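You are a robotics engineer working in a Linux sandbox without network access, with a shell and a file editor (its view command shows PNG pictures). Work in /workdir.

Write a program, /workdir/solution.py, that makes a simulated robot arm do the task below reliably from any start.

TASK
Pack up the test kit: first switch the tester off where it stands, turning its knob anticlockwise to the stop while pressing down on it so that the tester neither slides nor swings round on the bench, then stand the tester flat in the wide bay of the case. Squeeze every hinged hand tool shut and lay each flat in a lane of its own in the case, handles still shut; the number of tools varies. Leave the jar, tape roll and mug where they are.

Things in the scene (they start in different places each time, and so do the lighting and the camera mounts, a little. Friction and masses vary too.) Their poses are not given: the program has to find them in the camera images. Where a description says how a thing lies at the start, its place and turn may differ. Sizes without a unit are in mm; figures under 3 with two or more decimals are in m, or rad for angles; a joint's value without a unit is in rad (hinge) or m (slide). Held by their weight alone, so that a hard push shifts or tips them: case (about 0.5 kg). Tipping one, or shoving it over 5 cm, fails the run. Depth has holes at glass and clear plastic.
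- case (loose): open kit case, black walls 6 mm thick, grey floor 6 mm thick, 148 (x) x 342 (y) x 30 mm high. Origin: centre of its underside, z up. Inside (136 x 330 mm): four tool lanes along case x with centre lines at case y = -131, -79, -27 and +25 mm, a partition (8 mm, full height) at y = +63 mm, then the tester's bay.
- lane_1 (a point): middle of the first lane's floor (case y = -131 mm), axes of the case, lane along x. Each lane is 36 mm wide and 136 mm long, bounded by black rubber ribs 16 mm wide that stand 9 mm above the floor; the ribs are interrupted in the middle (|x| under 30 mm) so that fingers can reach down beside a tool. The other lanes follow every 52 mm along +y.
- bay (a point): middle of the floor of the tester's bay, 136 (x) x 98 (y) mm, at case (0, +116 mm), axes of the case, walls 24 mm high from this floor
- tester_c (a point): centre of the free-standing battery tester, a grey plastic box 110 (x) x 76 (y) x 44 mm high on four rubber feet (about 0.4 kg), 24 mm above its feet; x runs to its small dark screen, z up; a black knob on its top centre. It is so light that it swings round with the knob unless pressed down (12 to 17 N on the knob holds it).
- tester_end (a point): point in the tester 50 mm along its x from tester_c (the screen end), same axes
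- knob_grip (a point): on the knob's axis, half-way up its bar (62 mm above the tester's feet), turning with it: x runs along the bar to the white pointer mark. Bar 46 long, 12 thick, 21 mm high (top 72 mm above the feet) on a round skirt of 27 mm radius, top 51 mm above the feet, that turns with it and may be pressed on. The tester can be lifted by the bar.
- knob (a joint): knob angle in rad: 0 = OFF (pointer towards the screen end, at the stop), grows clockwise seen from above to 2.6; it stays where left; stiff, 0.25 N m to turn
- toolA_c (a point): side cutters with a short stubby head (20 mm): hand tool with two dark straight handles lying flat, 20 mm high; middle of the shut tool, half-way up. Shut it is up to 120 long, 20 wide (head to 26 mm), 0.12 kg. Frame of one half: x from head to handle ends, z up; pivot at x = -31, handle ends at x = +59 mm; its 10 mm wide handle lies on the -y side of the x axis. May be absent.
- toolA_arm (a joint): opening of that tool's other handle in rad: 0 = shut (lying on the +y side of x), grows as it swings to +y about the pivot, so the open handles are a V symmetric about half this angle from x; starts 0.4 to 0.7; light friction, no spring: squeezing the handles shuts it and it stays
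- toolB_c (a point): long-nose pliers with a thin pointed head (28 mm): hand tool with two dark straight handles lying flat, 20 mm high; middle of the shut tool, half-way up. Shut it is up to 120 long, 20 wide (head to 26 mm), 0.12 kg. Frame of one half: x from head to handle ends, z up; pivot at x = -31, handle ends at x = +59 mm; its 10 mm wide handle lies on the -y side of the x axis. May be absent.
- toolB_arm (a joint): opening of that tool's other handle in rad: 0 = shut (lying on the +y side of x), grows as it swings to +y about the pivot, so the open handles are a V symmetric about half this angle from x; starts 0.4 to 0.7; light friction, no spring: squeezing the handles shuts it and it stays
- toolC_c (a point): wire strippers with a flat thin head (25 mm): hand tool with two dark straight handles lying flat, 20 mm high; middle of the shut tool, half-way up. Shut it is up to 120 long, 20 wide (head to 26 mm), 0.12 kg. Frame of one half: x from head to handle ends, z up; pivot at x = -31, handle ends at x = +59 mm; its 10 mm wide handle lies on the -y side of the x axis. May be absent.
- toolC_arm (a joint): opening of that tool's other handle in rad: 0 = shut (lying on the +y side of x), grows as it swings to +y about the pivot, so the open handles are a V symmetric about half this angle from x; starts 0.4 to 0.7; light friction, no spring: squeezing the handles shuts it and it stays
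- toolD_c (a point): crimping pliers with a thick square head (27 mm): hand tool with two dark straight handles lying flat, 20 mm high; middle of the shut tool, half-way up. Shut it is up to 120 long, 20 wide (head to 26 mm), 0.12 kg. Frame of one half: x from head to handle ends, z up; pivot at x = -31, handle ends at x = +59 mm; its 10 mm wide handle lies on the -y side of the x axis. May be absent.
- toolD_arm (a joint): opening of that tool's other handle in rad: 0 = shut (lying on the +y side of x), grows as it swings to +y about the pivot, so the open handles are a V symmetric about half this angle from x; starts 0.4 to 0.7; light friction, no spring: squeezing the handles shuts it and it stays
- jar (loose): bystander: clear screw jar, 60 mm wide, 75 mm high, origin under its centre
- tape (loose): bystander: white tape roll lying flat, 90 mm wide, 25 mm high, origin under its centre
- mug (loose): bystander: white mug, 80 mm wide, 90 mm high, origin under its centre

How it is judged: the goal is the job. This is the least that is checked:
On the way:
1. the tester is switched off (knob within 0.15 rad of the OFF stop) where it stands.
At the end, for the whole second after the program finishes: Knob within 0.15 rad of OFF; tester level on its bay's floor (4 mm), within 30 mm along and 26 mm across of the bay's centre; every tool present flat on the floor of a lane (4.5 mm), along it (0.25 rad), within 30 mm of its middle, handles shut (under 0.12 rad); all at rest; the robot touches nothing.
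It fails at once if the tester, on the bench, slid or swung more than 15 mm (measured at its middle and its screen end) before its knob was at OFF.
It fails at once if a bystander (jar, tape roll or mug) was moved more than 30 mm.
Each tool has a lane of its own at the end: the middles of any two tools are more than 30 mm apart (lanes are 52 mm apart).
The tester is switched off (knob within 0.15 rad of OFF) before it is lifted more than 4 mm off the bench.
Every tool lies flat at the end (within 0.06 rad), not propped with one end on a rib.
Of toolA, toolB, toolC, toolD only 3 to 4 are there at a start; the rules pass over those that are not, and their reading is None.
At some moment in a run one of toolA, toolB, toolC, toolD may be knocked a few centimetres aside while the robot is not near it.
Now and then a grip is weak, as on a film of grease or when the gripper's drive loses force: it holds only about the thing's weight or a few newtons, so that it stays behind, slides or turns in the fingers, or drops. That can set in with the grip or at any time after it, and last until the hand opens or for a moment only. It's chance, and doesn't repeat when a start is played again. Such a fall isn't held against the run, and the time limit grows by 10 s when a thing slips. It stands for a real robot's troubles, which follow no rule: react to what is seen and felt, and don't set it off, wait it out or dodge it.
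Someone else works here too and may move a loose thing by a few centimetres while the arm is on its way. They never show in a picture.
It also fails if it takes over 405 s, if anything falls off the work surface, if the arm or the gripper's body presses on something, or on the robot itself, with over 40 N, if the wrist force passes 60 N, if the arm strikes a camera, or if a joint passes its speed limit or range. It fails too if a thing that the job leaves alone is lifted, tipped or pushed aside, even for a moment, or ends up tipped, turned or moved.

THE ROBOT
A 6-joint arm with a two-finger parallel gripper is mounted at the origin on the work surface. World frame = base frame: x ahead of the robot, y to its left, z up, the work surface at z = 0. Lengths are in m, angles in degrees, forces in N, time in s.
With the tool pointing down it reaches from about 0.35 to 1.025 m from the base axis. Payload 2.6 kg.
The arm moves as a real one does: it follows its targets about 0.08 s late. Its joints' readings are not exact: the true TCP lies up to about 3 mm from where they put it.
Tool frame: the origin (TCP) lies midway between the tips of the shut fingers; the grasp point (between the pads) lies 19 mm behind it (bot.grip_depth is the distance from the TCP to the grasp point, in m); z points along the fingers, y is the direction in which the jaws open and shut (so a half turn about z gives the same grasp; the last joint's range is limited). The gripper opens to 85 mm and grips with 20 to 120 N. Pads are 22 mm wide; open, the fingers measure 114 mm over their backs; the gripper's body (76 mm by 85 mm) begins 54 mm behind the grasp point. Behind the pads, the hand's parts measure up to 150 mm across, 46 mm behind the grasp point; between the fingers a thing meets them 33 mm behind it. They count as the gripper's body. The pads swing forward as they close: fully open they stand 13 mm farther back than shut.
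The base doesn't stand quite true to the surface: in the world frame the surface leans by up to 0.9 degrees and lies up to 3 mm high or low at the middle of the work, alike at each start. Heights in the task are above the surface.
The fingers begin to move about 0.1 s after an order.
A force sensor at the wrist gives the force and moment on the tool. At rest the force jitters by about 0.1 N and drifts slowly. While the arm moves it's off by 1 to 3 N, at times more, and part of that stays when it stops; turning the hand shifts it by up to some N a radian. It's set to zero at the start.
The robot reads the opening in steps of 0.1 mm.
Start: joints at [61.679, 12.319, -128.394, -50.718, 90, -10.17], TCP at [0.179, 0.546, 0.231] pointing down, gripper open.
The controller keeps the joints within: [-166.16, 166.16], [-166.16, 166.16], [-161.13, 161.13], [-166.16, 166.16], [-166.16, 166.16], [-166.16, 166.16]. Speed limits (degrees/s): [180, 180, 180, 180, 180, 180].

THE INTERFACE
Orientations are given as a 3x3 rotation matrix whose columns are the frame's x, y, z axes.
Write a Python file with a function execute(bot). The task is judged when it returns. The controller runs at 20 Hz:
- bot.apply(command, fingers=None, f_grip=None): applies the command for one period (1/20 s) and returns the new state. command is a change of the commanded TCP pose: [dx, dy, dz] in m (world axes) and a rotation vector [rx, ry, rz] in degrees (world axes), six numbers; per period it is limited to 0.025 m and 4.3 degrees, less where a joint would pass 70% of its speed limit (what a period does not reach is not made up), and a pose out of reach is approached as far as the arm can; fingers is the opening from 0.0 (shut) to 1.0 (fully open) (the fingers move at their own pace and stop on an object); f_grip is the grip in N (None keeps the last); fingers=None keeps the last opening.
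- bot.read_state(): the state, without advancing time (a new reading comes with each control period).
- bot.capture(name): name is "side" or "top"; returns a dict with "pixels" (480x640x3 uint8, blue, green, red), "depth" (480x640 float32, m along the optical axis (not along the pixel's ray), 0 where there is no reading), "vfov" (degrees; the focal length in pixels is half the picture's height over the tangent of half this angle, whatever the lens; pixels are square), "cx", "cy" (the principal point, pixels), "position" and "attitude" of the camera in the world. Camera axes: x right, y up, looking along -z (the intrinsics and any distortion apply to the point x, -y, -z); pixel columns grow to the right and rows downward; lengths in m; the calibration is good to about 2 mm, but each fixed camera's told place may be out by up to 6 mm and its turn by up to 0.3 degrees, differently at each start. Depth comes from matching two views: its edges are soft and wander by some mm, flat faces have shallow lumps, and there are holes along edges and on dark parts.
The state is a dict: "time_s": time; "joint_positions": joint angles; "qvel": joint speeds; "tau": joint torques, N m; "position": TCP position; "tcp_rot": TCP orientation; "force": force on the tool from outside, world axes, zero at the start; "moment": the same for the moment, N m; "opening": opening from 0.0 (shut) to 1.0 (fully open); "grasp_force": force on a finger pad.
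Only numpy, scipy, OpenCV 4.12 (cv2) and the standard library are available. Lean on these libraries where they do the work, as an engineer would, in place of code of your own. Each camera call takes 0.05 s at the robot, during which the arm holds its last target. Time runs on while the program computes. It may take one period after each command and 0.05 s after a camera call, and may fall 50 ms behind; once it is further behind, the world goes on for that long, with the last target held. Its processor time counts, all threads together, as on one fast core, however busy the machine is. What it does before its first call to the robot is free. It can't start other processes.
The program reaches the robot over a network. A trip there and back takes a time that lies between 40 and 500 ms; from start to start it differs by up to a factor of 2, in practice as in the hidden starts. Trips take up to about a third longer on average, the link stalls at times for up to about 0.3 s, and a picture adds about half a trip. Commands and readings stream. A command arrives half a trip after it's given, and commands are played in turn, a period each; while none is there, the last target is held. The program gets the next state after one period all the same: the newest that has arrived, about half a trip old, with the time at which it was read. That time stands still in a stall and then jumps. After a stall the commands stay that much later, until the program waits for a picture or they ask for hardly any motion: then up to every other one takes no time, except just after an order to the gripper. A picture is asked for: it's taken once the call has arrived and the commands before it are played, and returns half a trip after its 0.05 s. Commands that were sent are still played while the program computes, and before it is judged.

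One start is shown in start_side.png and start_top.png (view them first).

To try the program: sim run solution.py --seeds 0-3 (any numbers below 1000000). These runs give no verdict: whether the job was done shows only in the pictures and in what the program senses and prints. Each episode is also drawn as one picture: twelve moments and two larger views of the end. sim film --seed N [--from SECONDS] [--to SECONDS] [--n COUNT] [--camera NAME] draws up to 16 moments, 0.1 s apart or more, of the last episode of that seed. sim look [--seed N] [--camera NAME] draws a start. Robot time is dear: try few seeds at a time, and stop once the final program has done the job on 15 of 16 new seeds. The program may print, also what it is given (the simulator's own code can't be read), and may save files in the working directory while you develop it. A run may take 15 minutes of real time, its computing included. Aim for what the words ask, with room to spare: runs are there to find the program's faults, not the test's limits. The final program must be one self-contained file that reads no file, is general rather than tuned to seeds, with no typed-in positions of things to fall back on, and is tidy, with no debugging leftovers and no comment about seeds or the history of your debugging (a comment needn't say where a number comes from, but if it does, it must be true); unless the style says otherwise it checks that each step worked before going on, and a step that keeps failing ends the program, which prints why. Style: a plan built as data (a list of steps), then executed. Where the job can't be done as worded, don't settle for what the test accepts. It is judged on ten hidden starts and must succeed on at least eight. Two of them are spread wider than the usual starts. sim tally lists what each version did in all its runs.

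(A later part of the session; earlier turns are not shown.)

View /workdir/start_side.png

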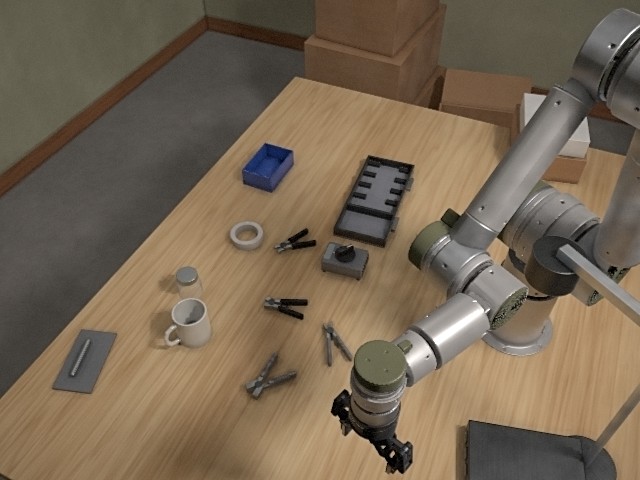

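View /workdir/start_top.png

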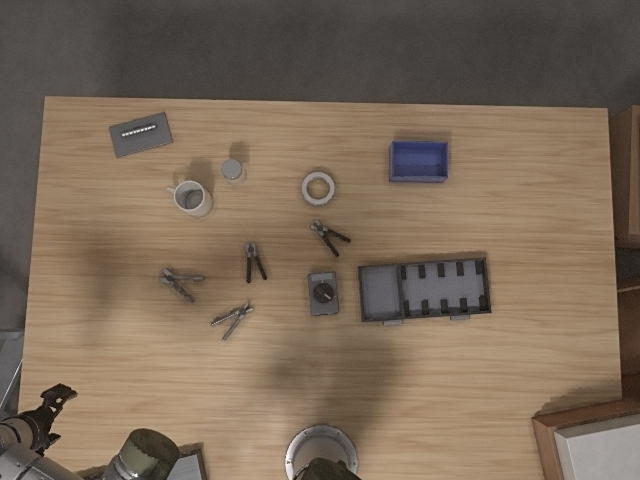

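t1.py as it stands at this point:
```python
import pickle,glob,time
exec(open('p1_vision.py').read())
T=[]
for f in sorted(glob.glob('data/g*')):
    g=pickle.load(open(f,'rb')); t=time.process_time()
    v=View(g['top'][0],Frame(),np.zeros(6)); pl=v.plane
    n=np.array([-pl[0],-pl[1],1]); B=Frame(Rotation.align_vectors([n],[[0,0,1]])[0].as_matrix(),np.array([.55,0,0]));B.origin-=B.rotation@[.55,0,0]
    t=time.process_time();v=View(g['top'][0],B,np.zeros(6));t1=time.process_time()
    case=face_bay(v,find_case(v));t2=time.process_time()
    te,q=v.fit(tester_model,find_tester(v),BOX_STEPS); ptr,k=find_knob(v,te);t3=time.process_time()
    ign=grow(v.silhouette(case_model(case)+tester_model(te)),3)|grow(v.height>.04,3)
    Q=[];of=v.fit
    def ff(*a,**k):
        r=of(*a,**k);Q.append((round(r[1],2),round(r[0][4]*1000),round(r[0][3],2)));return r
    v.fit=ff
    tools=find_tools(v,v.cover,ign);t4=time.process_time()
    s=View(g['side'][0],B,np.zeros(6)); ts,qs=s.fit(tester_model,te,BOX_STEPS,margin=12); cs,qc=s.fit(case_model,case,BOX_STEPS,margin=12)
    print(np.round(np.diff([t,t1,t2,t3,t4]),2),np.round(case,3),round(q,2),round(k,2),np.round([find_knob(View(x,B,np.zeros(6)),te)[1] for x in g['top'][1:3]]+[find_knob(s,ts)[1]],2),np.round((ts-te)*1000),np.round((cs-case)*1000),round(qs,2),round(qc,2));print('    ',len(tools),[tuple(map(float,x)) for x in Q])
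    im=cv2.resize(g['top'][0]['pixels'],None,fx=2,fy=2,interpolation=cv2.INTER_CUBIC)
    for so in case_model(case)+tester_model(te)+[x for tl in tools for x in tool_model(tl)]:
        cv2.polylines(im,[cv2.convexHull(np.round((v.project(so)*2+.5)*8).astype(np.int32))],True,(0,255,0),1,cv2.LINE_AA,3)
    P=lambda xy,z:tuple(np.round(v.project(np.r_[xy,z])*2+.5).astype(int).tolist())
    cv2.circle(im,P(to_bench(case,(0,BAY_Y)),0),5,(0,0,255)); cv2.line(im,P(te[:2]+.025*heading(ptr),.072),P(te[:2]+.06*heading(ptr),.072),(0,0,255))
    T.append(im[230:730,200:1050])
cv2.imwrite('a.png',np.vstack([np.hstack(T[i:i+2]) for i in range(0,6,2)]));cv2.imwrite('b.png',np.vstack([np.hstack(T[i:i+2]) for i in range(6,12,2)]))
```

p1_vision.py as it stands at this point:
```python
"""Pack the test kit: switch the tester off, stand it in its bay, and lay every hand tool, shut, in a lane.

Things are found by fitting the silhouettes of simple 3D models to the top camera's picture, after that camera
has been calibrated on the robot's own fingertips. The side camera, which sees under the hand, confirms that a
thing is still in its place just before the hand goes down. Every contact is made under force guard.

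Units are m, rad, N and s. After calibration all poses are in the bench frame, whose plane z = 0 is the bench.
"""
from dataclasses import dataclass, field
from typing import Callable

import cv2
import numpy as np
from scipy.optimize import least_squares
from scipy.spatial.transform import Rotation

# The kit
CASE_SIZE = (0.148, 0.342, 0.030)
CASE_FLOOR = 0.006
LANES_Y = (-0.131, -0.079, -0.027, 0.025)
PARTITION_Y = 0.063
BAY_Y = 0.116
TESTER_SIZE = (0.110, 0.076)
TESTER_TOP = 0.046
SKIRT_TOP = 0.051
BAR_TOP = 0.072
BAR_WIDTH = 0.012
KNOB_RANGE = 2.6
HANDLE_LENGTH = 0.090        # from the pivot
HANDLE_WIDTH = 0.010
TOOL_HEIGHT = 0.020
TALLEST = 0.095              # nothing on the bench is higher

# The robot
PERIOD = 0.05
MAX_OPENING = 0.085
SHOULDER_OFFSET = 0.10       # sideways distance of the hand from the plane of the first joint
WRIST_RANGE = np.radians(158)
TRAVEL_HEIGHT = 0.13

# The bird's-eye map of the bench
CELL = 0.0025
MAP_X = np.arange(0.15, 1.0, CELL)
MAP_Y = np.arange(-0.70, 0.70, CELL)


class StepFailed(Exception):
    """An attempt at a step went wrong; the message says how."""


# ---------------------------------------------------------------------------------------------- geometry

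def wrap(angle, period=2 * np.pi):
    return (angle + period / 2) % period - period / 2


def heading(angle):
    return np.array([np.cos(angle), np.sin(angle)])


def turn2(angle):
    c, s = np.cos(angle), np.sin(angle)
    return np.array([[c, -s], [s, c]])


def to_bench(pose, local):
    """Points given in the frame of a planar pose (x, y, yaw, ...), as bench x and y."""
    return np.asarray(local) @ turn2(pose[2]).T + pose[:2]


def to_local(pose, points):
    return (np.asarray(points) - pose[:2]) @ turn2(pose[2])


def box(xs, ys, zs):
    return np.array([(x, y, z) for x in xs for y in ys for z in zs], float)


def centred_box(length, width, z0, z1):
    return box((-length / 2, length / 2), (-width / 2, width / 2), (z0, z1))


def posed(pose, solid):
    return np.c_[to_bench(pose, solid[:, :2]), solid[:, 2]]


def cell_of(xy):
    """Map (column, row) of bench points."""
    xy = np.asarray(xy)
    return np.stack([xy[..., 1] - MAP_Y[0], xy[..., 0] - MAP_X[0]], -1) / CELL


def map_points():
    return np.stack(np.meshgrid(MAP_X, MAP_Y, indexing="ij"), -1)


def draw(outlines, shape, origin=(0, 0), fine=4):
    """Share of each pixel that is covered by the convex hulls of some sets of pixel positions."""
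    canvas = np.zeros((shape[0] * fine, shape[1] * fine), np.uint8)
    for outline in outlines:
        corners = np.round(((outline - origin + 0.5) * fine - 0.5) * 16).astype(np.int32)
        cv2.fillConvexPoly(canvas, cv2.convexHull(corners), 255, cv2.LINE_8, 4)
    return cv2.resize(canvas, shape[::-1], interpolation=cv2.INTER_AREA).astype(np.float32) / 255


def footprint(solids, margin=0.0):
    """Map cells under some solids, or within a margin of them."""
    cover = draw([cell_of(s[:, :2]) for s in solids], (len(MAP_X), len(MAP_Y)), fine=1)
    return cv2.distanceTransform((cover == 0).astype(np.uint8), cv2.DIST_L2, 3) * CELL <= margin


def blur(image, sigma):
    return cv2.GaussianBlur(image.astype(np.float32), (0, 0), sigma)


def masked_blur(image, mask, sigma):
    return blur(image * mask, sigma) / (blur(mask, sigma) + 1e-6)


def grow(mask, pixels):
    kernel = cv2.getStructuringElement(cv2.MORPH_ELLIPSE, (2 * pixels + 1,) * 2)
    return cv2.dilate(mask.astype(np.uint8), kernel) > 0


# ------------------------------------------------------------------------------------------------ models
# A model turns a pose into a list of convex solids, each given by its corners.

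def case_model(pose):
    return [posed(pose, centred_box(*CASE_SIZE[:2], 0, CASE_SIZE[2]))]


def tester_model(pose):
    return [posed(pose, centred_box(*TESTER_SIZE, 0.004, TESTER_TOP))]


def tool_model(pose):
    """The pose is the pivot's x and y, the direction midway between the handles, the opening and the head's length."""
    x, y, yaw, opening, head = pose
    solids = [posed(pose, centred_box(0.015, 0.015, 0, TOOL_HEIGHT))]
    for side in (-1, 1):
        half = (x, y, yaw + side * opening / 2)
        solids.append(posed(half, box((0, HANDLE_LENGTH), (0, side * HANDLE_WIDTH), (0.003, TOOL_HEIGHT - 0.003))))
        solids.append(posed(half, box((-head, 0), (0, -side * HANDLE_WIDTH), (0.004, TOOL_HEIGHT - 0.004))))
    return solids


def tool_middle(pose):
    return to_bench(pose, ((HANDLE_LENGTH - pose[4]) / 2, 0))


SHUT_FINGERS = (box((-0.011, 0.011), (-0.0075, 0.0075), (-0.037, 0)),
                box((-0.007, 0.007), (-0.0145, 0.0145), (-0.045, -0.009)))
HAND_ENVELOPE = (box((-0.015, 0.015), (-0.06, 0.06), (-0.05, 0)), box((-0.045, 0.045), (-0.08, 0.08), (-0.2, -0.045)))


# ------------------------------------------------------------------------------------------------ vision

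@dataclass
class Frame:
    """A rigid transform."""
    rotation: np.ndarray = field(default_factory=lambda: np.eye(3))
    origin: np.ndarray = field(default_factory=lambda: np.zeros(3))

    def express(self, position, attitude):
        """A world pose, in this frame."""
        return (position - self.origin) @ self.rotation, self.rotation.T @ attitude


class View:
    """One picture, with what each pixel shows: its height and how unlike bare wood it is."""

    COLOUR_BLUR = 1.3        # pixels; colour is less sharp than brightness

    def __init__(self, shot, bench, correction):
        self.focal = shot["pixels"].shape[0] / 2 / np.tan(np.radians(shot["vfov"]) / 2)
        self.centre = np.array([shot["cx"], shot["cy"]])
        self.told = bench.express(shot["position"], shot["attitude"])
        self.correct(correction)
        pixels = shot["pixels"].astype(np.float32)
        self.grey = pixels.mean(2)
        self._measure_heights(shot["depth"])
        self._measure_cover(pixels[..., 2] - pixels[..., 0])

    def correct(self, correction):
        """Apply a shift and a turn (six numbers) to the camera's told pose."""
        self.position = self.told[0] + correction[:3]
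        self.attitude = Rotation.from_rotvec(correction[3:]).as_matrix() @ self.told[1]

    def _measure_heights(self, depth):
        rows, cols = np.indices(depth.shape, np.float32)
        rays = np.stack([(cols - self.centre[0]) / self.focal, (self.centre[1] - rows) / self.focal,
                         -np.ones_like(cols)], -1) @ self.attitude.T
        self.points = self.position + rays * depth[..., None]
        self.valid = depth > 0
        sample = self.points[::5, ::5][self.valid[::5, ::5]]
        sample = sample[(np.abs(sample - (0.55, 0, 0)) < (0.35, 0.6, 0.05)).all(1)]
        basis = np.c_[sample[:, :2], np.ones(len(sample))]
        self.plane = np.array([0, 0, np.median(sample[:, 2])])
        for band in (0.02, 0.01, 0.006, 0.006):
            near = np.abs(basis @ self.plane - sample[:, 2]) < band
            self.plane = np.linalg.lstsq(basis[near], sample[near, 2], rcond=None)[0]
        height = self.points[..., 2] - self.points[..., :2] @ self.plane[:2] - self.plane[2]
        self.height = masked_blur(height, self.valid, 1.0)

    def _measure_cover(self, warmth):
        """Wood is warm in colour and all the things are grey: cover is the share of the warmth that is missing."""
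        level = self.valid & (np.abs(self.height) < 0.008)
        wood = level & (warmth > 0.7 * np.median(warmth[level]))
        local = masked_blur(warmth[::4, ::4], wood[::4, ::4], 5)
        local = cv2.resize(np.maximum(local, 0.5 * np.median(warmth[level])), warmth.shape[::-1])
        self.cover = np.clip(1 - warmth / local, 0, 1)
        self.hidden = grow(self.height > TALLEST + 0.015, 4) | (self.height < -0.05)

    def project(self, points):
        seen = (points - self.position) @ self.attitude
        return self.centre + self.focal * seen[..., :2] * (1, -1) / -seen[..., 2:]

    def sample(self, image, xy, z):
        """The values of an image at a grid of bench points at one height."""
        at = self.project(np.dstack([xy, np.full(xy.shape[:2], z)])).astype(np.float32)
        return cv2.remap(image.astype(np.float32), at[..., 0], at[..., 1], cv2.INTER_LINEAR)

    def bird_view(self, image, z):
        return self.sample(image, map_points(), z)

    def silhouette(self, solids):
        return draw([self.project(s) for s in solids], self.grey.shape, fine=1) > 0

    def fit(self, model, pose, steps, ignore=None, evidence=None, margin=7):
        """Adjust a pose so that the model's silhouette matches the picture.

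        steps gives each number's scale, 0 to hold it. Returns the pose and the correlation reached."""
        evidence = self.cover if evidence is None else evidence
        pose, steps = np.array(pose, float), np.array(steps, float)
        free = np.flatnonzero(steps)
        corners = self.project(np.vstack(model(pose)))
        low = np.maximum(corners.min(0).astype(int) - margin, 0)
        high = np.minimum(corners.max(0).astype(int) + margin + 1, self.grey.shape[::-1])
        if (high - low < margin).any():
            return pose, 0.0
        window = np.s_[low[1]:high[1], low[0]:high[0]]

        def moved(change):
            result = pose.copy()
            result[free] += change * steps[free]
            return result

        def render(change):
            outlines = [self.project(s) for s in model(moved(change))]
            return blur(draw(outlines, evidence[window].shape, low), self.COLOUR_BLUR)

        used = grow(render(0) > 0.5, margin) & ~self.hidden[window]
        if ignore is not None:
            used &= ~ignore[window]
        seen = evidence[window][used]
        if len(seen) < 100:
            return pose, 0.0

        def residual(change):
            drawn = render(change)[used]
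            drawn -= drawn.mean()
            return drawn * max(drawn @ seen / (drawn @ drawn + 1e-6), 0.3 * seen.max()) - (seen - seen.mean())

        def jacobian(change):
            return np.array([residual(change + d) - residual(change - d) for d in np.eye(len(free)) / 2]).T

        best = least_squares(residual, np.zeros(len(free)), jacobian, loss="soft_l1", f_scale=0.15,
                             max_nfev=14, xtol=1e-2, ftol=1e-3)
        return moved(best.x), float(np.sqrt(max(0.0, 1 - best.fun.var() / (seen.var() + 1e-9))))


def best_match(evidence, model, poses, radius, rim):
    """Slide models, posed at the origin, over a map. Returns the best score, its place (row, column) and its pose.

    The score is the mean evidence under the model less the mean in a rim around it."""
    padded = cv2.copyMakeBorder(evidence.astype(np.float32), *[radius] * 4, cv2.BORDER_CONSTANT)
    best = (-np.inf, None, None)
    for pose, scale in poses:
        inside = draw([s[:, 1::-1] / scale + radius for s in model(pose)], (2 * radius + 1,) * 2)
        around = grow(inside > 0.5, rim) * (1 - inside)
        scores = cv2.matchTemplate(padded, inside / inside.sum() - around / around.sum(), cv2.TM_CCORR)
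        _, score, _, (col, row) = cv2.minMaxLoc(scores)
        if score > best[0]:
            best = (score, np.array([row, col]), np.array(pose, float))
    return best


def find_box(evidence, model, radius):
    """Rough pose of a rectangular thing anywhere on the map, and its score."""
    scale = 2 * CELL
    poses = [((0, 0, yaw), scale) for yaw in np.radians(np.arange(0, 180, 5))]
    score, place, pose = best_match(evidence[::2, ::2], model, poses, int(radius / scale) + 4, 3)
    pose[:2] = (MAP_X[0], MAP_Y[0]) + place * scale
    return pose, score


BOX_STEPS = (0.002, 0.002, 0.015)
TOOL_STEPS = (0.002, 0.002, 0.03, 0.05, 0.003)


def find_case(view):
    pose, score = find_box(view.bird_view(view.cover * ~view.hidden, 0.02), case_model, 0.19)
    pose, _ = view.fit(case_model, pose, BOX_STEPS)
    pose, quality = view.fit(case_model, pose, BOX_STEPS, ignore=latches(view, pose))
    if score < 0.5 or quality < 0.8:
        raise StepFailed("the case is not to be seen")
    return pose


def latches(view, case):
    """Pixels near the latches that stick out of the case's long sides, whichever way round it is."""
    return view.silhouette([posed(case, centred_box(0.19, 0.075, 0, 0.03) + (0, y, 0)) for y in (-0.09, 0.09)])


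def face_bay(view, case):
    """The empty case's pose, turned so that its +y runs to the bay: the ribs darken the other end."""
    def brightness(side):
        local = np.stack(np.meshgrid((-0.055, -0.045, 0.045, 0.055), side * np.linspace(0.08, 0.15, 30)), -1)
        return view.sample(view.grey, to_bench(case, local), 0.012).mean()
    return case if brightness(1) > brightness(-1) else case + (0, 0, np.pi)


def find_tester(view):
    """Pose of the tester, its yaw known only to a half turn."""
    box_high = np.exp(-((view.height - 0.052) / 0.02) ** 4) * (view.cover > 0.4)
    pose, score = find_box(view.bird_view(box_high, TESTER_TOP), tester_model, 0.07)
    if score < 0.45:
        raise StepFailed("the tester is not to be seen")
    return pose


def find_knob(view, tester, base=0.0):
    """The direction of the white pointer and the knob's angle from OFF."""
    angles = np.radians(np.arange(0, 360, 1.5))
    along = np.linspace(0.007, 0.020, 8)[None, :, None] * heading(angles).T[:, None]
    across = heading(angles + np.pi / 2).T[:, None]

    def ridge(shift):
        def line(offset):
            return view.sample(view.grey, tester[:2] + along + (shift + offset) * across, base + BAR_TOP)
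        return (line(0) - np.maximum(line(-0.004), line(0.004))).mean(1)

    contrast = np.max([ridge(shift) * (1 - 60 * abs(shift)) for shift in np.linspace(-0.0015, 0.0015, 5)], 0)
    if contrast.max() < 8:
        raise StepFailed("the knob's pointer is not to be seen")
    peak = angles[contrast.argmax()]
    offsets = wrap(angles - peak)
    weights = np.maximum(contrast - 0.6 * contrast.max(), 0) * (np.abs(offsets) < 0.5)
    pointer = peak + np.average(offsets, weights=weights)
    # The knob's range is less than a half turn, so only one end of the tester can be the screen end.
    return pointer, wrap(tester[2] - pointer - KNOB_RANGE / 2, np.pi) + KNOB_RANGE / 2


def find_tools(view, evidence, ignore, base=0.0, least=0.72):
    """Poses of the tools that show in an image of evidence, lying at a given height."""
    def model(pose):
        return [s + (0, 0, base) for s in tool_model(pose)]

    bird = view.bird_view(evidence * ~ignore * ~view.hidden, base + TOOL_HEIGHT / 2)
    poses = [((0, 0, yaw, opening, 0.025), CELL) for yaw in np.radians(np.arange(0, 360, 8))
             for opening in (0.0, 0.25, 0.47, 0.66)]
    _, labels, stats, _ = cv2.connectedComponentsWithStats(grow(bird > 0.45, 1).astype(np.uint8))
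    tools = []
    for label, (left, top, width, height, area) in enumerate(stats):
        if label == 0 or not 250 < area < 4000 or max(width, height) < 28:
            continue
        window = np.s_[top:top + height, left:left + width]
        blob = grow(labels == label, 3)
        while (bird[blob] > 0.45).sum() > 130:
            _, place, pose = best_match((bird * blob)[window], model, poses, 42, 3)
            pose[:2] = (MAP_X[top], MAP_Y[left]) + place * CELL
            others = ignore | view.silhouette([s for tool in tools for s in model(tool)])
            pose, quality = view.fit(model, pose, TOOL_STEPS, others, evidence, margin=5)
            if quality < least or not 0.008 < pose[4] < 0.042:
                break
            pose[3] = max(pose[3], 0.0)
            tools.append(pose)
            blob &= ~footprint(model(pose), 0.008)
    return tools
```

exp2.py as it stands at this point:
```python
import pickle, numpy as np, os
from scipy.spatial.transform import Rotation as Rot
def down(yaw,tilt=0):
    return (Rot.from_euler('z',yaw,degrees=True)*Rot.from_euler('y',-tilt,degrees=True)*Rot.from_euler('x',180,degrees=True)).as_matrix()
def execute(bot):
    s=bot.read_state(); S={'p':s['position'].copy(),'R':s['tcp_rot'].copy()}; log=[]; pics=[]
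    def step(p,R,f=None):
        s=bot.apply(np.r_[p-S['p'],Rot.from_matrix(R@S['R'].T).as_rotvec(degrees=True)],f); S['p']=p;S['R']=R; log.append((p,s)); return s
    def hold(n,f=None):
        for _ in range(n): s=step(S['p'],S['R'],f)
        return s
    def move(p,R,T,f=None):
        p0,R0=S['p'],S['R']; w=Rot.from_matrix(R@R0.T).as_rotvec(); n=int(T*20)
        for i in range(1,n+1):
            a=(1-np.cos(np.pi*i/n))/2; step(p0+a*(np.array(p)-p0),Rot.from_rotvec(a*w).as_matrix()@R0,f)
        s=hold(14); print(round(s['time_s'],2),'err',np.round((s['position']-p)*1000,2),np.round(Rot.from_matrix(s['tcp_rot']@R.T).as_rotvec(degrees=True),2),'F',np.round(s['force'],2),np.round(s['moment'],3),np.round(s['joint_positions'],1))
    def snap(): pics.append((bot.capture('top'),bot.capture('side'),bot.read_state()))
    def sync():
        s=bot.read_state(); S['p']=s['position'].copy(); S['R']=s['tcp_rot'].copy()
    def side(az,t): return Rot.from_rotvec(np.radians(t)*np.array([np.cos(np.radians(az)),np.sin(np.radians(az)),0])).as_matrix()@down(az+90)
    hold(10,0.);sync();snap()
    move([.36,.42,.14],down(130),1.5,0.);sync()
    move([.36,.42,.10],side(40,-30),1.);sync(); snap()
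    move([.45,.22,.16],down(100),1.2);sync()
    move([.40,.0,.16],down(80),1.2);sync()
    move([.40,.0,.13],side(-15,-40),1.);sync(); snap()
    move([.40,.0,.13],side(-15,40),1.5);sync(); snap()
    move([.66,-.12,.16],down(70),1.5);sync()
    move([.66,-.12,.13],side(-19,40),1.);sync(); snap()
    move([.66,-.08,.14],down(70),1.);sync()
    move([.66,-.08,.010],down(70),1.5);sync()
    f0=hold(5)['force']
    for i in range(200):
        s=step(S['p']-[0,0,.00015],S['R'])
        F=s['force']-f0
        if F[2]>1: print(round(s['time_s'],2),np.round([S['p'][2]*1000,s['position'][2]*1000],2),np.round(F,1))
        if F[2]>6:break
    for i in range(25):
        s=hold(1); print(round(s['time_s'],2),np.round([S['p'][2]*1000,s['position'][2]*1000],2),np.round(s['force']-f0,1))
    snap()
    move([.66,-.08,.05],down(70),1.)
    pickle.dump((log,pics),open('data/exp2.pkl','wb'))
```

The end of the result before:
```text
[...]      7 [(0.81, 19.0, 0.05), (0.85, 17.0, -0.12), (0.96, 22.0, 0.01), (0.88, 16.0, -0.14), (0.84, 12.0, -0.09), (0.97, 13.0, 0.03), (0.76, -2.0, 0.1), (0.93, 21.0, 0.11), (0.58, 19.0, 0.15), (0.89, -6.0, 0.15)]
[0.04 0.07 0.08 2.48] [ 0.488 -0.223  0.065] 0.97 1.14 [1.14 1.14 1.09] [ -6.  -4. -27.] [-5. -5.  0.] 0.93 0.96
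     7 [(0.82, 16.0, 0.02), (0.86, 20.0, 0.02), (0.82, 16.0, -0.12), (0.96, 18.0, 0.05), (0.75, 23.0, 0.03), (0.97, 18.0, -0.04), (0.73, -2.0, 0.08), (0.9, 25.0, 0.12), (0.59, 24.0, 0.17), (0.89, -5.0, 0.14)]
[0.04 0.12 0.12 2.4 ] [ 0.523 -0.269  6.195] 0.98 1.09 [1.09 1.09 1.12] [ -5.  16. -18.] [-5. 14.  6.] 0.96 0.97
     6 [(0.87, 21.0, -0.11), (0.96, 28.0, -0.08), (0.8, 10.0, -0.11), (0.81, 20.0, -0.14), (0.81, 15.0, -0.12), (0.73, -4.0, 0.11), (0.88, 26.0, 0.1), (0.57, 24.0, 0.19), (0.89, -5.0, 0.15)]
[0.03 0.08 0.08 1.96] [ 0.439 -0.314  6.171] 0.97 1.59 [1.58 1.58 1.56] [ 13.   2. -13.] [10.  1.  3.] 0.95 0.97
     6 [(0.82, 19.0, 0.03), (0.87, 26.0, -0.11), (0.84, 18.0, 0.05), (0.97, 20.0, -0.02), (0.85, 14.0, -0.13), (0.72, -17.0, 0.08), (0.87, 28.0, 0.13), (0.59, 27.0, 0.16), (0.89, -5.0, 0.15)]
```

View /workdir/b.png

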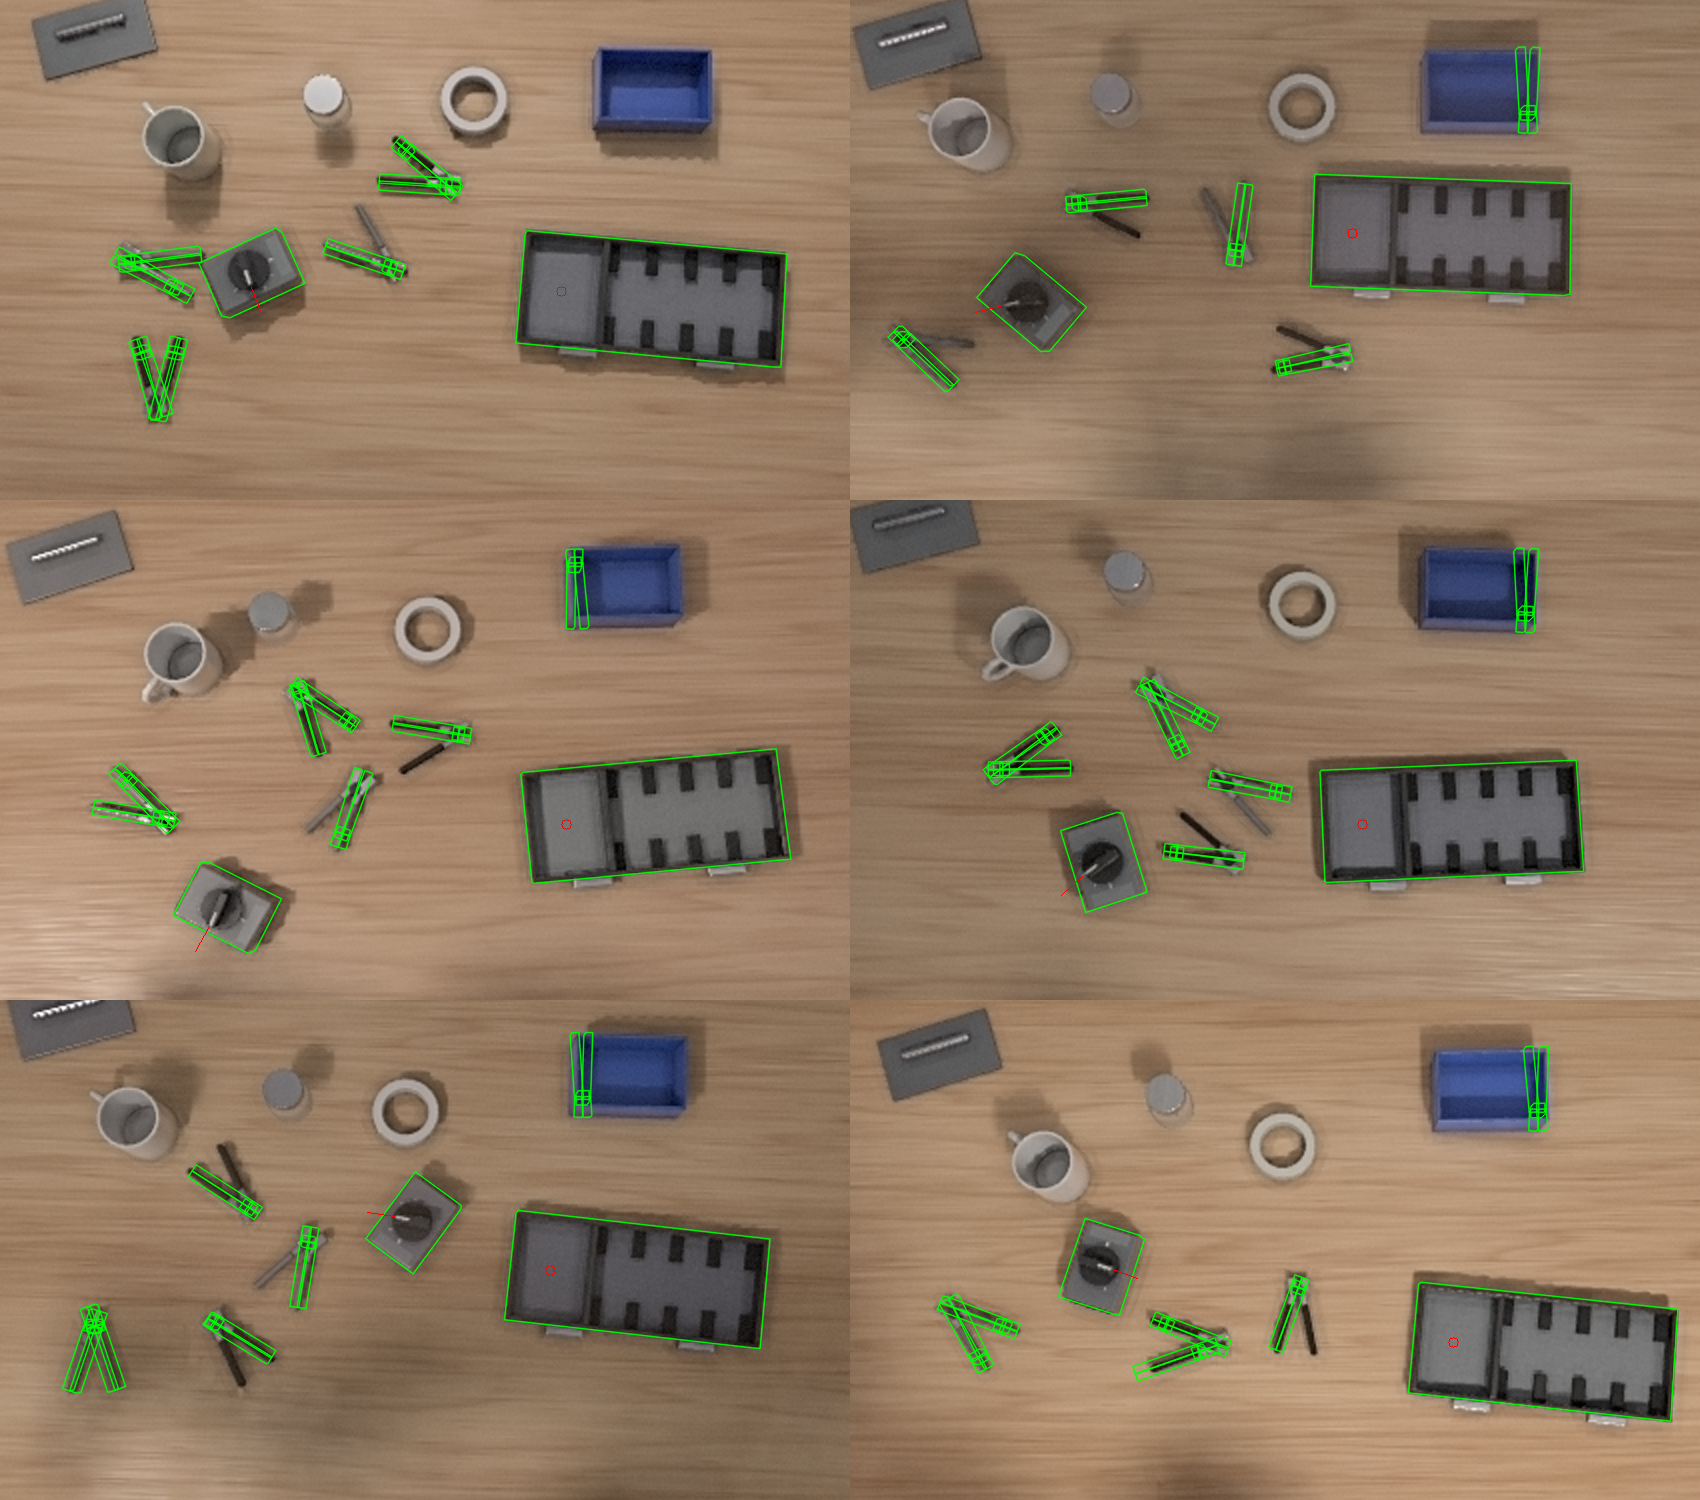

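```bash
cd /workdir; python3 - <<'E'
s=open('p1_vision.py').read()
a=s.index("def best_match"); b=s.index("BOX_STEPS =")
s=s[:a]+'''def templates(model, poses, cell, radius):
    """A model seen from above in each of some poses at the origin, as zero-mean patterns of unit norm."""
    half = int(radius / cell) + 4
    result = []
    for pose in poses:
        inside = blur(draw([s[:, 1::-1] / cell + half for s in model(pose)], (2 * half + 1,) * 2), 1.0)
        near = grow(inside > 0.3, 4)
        pattern = (inside - inside[near].mean()) * near
        result.append((np.array(pose, float), pattern / np.linalg.norm(pattern)))
    return result


def best_match(evidence, patterns):
    """The pose and the place (row, column) of the pattern that best explains a map."""
    half = len(patterns[0][1]) // 2
    padded = cv2.copyMakeBorder(evidence.astype(np.float32), *[half] * 4, cv2.BORDER_CONSTANT)
    peaks = [cv2.minMaxLoc(cv2.matchTemplate(padded, pattern, cv2.TM_CCORR)) for _, pattern in patterns]
    best = int(np.argmax([peak[1] for peak in peaks]))
    return patterns[best][0].copy(), np.array(peaks[best][3][::-1])


def find_box(evidence, patterns):
    """Rough pose of a rectangular thing anywhere on the map."""
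    pose, place = best_match(evidence[::2, ::2], patterns)
    pose[:2] = (MAP_X[0], MAP_Y[0]) + place * 2 * CELL
    return pose


BOX_POSES = [(0, 0, yaw) for yaw in np.radians(np.arange(0, 180, 5))]
CASE_PATTERNS = templates(case_model, BOX_POSES, 2 * CELL, 0.19)
TESTER_PATTERNS = templates(tester_model, BOX_POSES, 2 * CELL, 0.07)
TOOL_PATTERNS = templates(tool_model, [(*(-0.03 * heading(yaw)), yaw, opening, 0.025)
                                       for yaw in np.radians(np.arange(0, 360, 7.5))
                                       for opening in (0.0, 0.22, 0.44, 0.64)], CELL, 0.07)
'''+s[b:]
s=s.replace('''    pose, score = find_box(view.bird_view(view.cover * ~view.hidden, 0.02), case_model, 0.19)''','''    pose = find_box(view.bird_view(view.cover * ~view.hidden, 0.02), CASE_PATTERNS)''').replace("if score < 0.5 or quality < 0.8","if quality < 0.8")
s=s.replace('''    pose, score = find_box(view.bird_view(box_high, TESTER_TOP), tester_model, 0.07)
    if score < 0.45:''','''    bird = view.bird_view(box_high, TESTER_TOP)
    pose = find_box(bird, TESTER_PATTERNS)
    if bird[footprint(tester_model(pose))].mean() < 0.5:''')
s=s.replace('''    poses = [((0, 0, yaw, opening, 0.025), CELL) for yaw in np.radians(np.arange(0, 360, 8))
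             for opening in (0.0, 0.25, 0.47, 0.66)]
''','')
s=s.replace('''_, place, pose = best_match((bird * blob)[window], model, poses, 42, 3)
            pose[:2] = (''','''pose, place = best_match((bird * blob)[window], TOOL_PATTERNS)
            pose[:2] += (''')
s+='''

def bulky(view):
    """Pixels of things that are too broad or too high to be tools."""
    broad = grow(~grow(view.cover < 0.5, 10), 14)
    return broad | grow(view.height > 0.042, 3)
'''
open('p1_vision.py','w').write(s)
E
sed -i 's/|grow(v.height>.04,3)/|bulky(v)/' t1.py; OMP_NUM_THREADS=1 OPENBLAS_NUM_THREADS=1 python3 t1.py
```

View /workdir/b.png

```text
[0.05 0.07 0.08 0.68] [ 0.463 -0.268  0.107] 0.99 1.67 [1.67 1.67 1.6 ] [  0.  -6. -38.] [-1. -8. -1.] 0.91 0.93
     4 [(0.96, 20.0, 0.42), (0.91, 24.0, 0.67), (0.93, 16.0, 0.54), (0.96, 20.0, 0.46), (0.69, -2.0, 0.11)]
[0.04 0.06 0.08 0.66] [ 0.512 -0.295  6.165] 0.97 1.92 [1.92 1.92 1.9 ] [-13.   8.  -6.] [-12.  11.   6.] 0.97 0.98
     4 [(0.95, 21.0, 0.66), (0.95, 19.0, 0.57), (0.93, 26.0, 0.59), (0.94, 17.0, 0.68), (0.72, -37.0, 0.11)]
[0.03 0.06 0.08 0.83] [ 0.53  -0.304  6.227] 0.98 0.8 [0.8 0.8 0.9] [ 1.  5. -6.] [2. 4. 9.] 0.96 0.98
     4 [(0.94, 19.0, 0.36), (0.93, 17.0, 0.65), (0.93, 26.0, 0.59), (0.96, 21.0, 0.63), (0.67, -1.0, 0.08)]
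[0.03 0.11 0.11 0.79] [ 0.465 -0.203  0.02 ] 0.98 1.98 [1.98 1.98 1.96] [ 1.  1. 39.] [-0. -0. -0.] 0.96 0.97
     3 [(0.95, 18.0, 0.39), (0.93, 19.0, 0.58), (0.92, 18.0, 0.47), (0.69, -3.0, 0.12)]
[0.04 0.11 0.12 0.99] [ 0.528 -0.234  6.176] 0.96 1.7 [1.7 1.7 1.6] [-3.  8. -0.] [ 2.  8. 10.] 0.95 0.97
     4 [(0.92, 23.0, 0.43), (0.94, 19.0, 0.64), (0.95, 17.0, 0.51), (0.95, 20.0, 0.48), (0.71, -1.0, 0.1)]
[0.05 0.09 0.11 0.96] [ 0.54  -0.329  6.185] 0.95 1.1 [1.1  1.1  1.03] [ 1.  6. 11.] [ 3. 12.  4.] 0.95 0.98
     4 [(0.94, 27.0, 0.41), (0.95, 18.0, 0.52), (0.93, 20.0, 0.57), (0.96, 19.0, 0.41), (0.7, -11.0, 0.12)]
[0.04 0.09 0.12 0.96] [ 0.52  -0.253  6.22 ] 0.95 1.6 [1.6  1.6  1.49] [ 3.  9. 68.] [ 2.  7. -0.] 0.91 0.96
     4 [(0.98, 19.0, 0.52), (0.92, 26.0, 0.54), (0.93, 20.0, 0.64), (0.95, 20.0, 0.55), (0.73, -2.0, 0.13)]
[0.04 0.11 0.12 0.94] [ 0.606 -0.202 -0.024] 0.97 2.21 [2.22 2.21 2.25] [  5.   6. -14.] [ 2.  2. -8.] 0.97 0.98
     4 [(0.93, 17.0, 0.53), (0.89, 16.0, 0.5), (0.94, 25.0, 0.5), (0.93, 18.0, 0.45), (0.69, -1.0, 0.11)]
[0.05 0.1  0.11 0.98] [ 0.492 -0.277  0.066] 0.95 1.59 [1.59 1.59 1.47] [-11.  13.  -7.] [-10.  20.   4.] 0.96 0.97
     4 [(0.92, 24.0, 0.4), (0.93, 20.0, 0.5), (0.97, 21.0, 0.64), (0.92, 16.0, 0.6), (0.68, -4.0, 0.1)]
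[0.04 0.06 0.08 0.84] [ 0.488 -0.223  0.065] 0.97 1.14 [1.14 1.14 1.09] [ -6.  -4. -27.] [-5. -5.  0.] 0.93 0.96
     4 [(0.93, 18.0, 0.49), (0.96, 21.0, 0.55), (0.94, 19.0, 0.49), (0.94, 26.0, 0.56), (0.64, -1.0, 0.1)]
[0.05 0.12 0.13 0.95] [ 0.523 -0.269  6.195] 0.98 1.09 [1.09 1.09 1.12] [ -5.  16. -18.] [-5. 14.  6.] 0.96 0.97
     4 [(0.95, 21.0, 0.53), (0.92, 16.0, 0.45), (0.94, 26.0, 0.58), (0.92, 19.0, 0.45), (0.69, -1.0, 0.11)]
[0.05 0.11 0.11 0.68] [ 0.439 -0.314  6.171] 0.97 1.59 [1.58 1.58 1.56] [ 13.   2. -13.] [10.  1.  3.] 0.95 0.97
     3 [(0.93, 19.0, 0.63), (0.96, 18.0, 0.6), (0.95, 18.0, 0.45), (0.69, -2.0, 0.11)]
```

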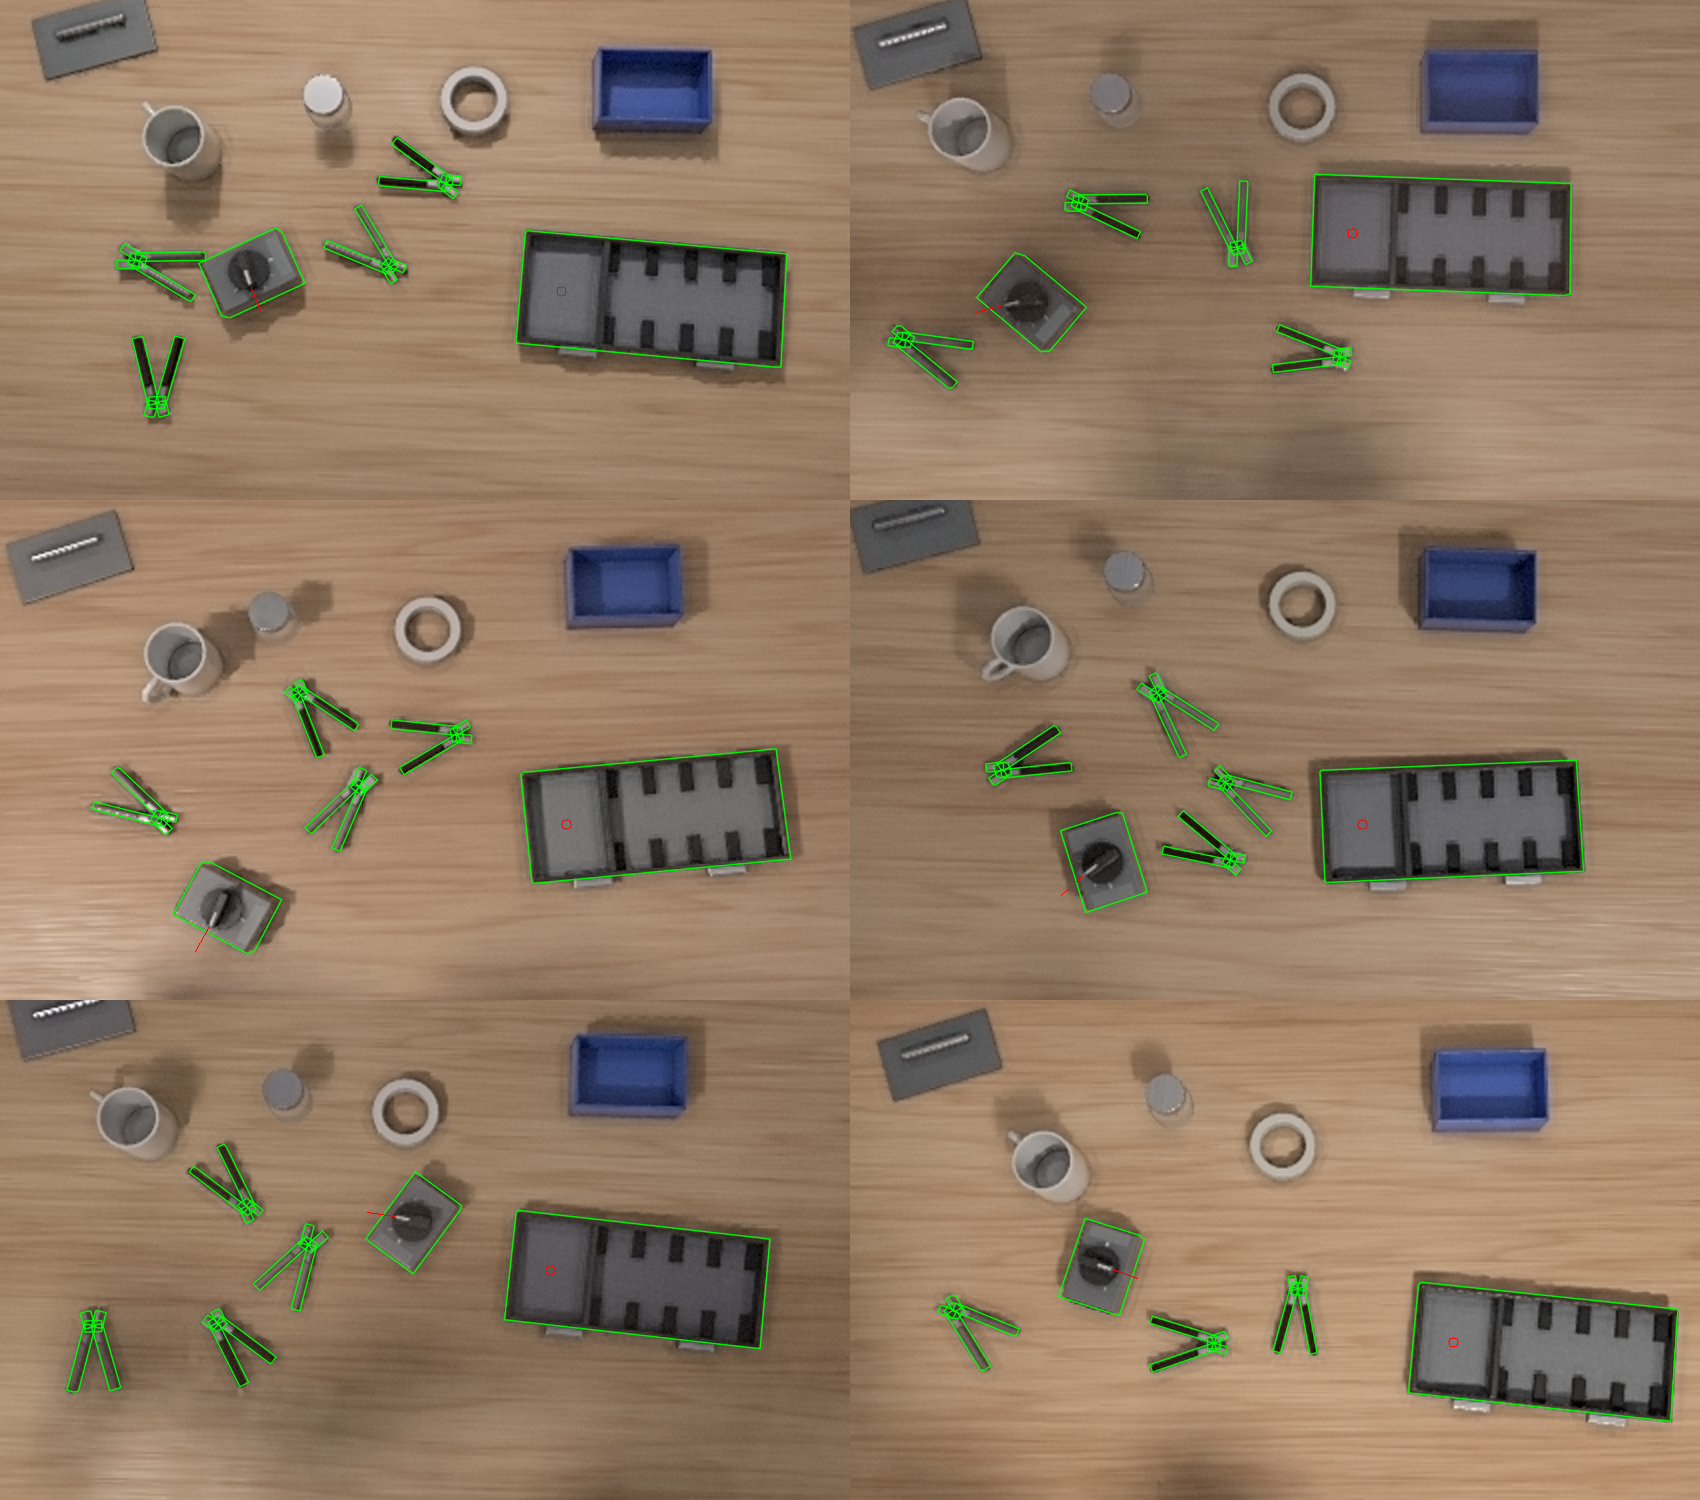

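```bash
cd /workdir; python3 - <<'E'
s=open('p1_vision.py').read()
s=s.replace('''        used = grow(render(0) > 0.5, margin) & ~self.hidden[window]
        if ignore is not None:
            used &= ~ignore[window]
''','''        used = grow(render(0) > 0.5, margin) & ~ignore[window]
''').replace('''        evidence = self.cover if evidence is None else evidence
''','''        evidence = self.cover if evidence is None else evidence
        ignore = self.hidden if ignore is None else ignore
''').replace("ignore=latches(view, pose)","view.hidden | latches(view, pose)").replace("least=0.72","least=0.8")
s=s.replace("    bird = view.bird_view(evidence * ~ignore * ~view.hidden,","    ignore = ignore | view.hidden\n    bird = view.bird_view(evidence * ~ignore,")
s+='''

def search(view, model, pose, steps, ignore, reach):
    """Fit a model whose silhouette may lie up to some pixels away from where its pose puts it."""
    solids = model(pose)
    corners = view.project(np.vstack(solids))
    low, high = corners.min(0).astype(int) - 5, corners.max(0).astype(int) + 6
    if (low < 0).any() or (high > view.grey.shape[::-1]).any():
        return np.array(pose, float), 0.0
    drawn = blur(draw([view.project(s) for s in solids], (high - low)[::-1], low), view.COLOUR_BLUR)
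    near = grow(drawn > 0.5, 4)
    padded = np.pad(np.where(ignore, 0.4, view.cover).astype(np.float32), reach)
    scores = cv2.matchTemplate(padded[low[1]:high[1] + 2 * reach, low[0]:high[0] + 2 * reach],
                               (drawn - drawn[near].mean()) * near, cv2.TM_CCORR)
    shift = np.array(cv2.minMaxLoc(scores)[3]) - reach
    middle = np.vstack(solids).mean(0)
    per_metre = (view.project(middle + np.eye(3)[:2] * 0.01) - view.project(middle)).T / 0.01
    start = np.array(pose, float)
    start[:2] += np.linalg.solve(per_metre, shift)
    return view.fit(model, start, steps, ignore)


def find_fingertips(view, position, attitude):
    """How far the shut fingertips seem to be (x, y) from where the robot has them, and the quality of the fit."""
    def place(solid, shift):
        return solid @ attitude.T + position + (*shift, 0)

    def model(shift):
        return [place(solid, shift) for solid in SHUT_FINGERS]

    def knuckles(shift):
        return view.silhouette([place(box((-0.02, 0.02), (-0.08, 0.08), (-0.1, -0.04)), shift)])

    shift, _ = search(view, model, (0, 0), (0.002, 0.002), knuckles((0, 0)), 7)
    return view.fit(model, shift, (0.002, 0.002), knuckles(shift))


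def camera_correction(view, points, pixels):
    """The likeliest small error of the camera's told pose, given the pixels at which known points were seen."""
    spread = np.array([0.004] * 3 + [0.003] * 3)

    def residual(scaled):
        view.correct(scaled * spread)
        return np.r_[(view.project(np.array(points)) - pixels).ravel() / 0.35, scaled]

    correction = least_squares(residual, np.zeros(6)).x * spread
    view.correct(correction)
    return correction
'''
open('p1_vision.py','w').write(s)
E
cat > t2.py <<'E'
import pickle
exec(open('p1_vision.py').read())
l,p=pickle.load(open('data/exp2.pkl','rb'));Z=[];P=[];X=[]
for i in (1,2,3,4):
    v=View(p[i][0],Frame(),np.zeros(6)); s=p[i][2]
    sh,q=find_fingertips(v,s['position'],s['tcp_rot']); print(np.round(sh*1000,1),q)
    P.append(s['position']);X.append(v.project(s['position']+(*sh,0)))
    u,w=v.project(s['position']); a,b=int(u)-25,int(w)-25
    o=[]
    for im in (p[i][0]['pixels'],cv2.cvtColor((v.cover*255).astype(np.uint8),cv2.COLOR_GRAY2BGR)):
      z=cv2.resize(im[b:b+50,a:a+50],None,fx=9,fy=9,interpolation=cv2.INTER_CUBIC)
      for so in SHUT_FINGERS: cv2.polylines(z,[cv2.convexHull(((v.project(so@s['tcp_rot'].T+s['position']+(*sh,0))-(a,b)+.5)*9).astype(np.int32))],True,(0,255,0))
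      o.append(z)
    Z.append(np.vstack(o))
print(camera_correction(v,P,X), (v.project(np.array(P))-X).round(2))
cv2.imwrite('a.png',np.hstack(Z))
E
python3 t2.py
```

View /workdir/a.png

```text
[1.7 4.8] 0.980168879032135
[3.9 6.3] 0.9740458130836487
[4.  0.1] 0.9854270815849304
[ 3.9 -0.6] 0.9917214512825012
[-0.00231909 -0.00062905 -0.00555696 -0.00143308  0.00092743  0.00049737] [[ 0.08 -0.57]
 [ 1.69  0.37]
 [-0.92  0.42]
 [-0.86 -0.19]]
```

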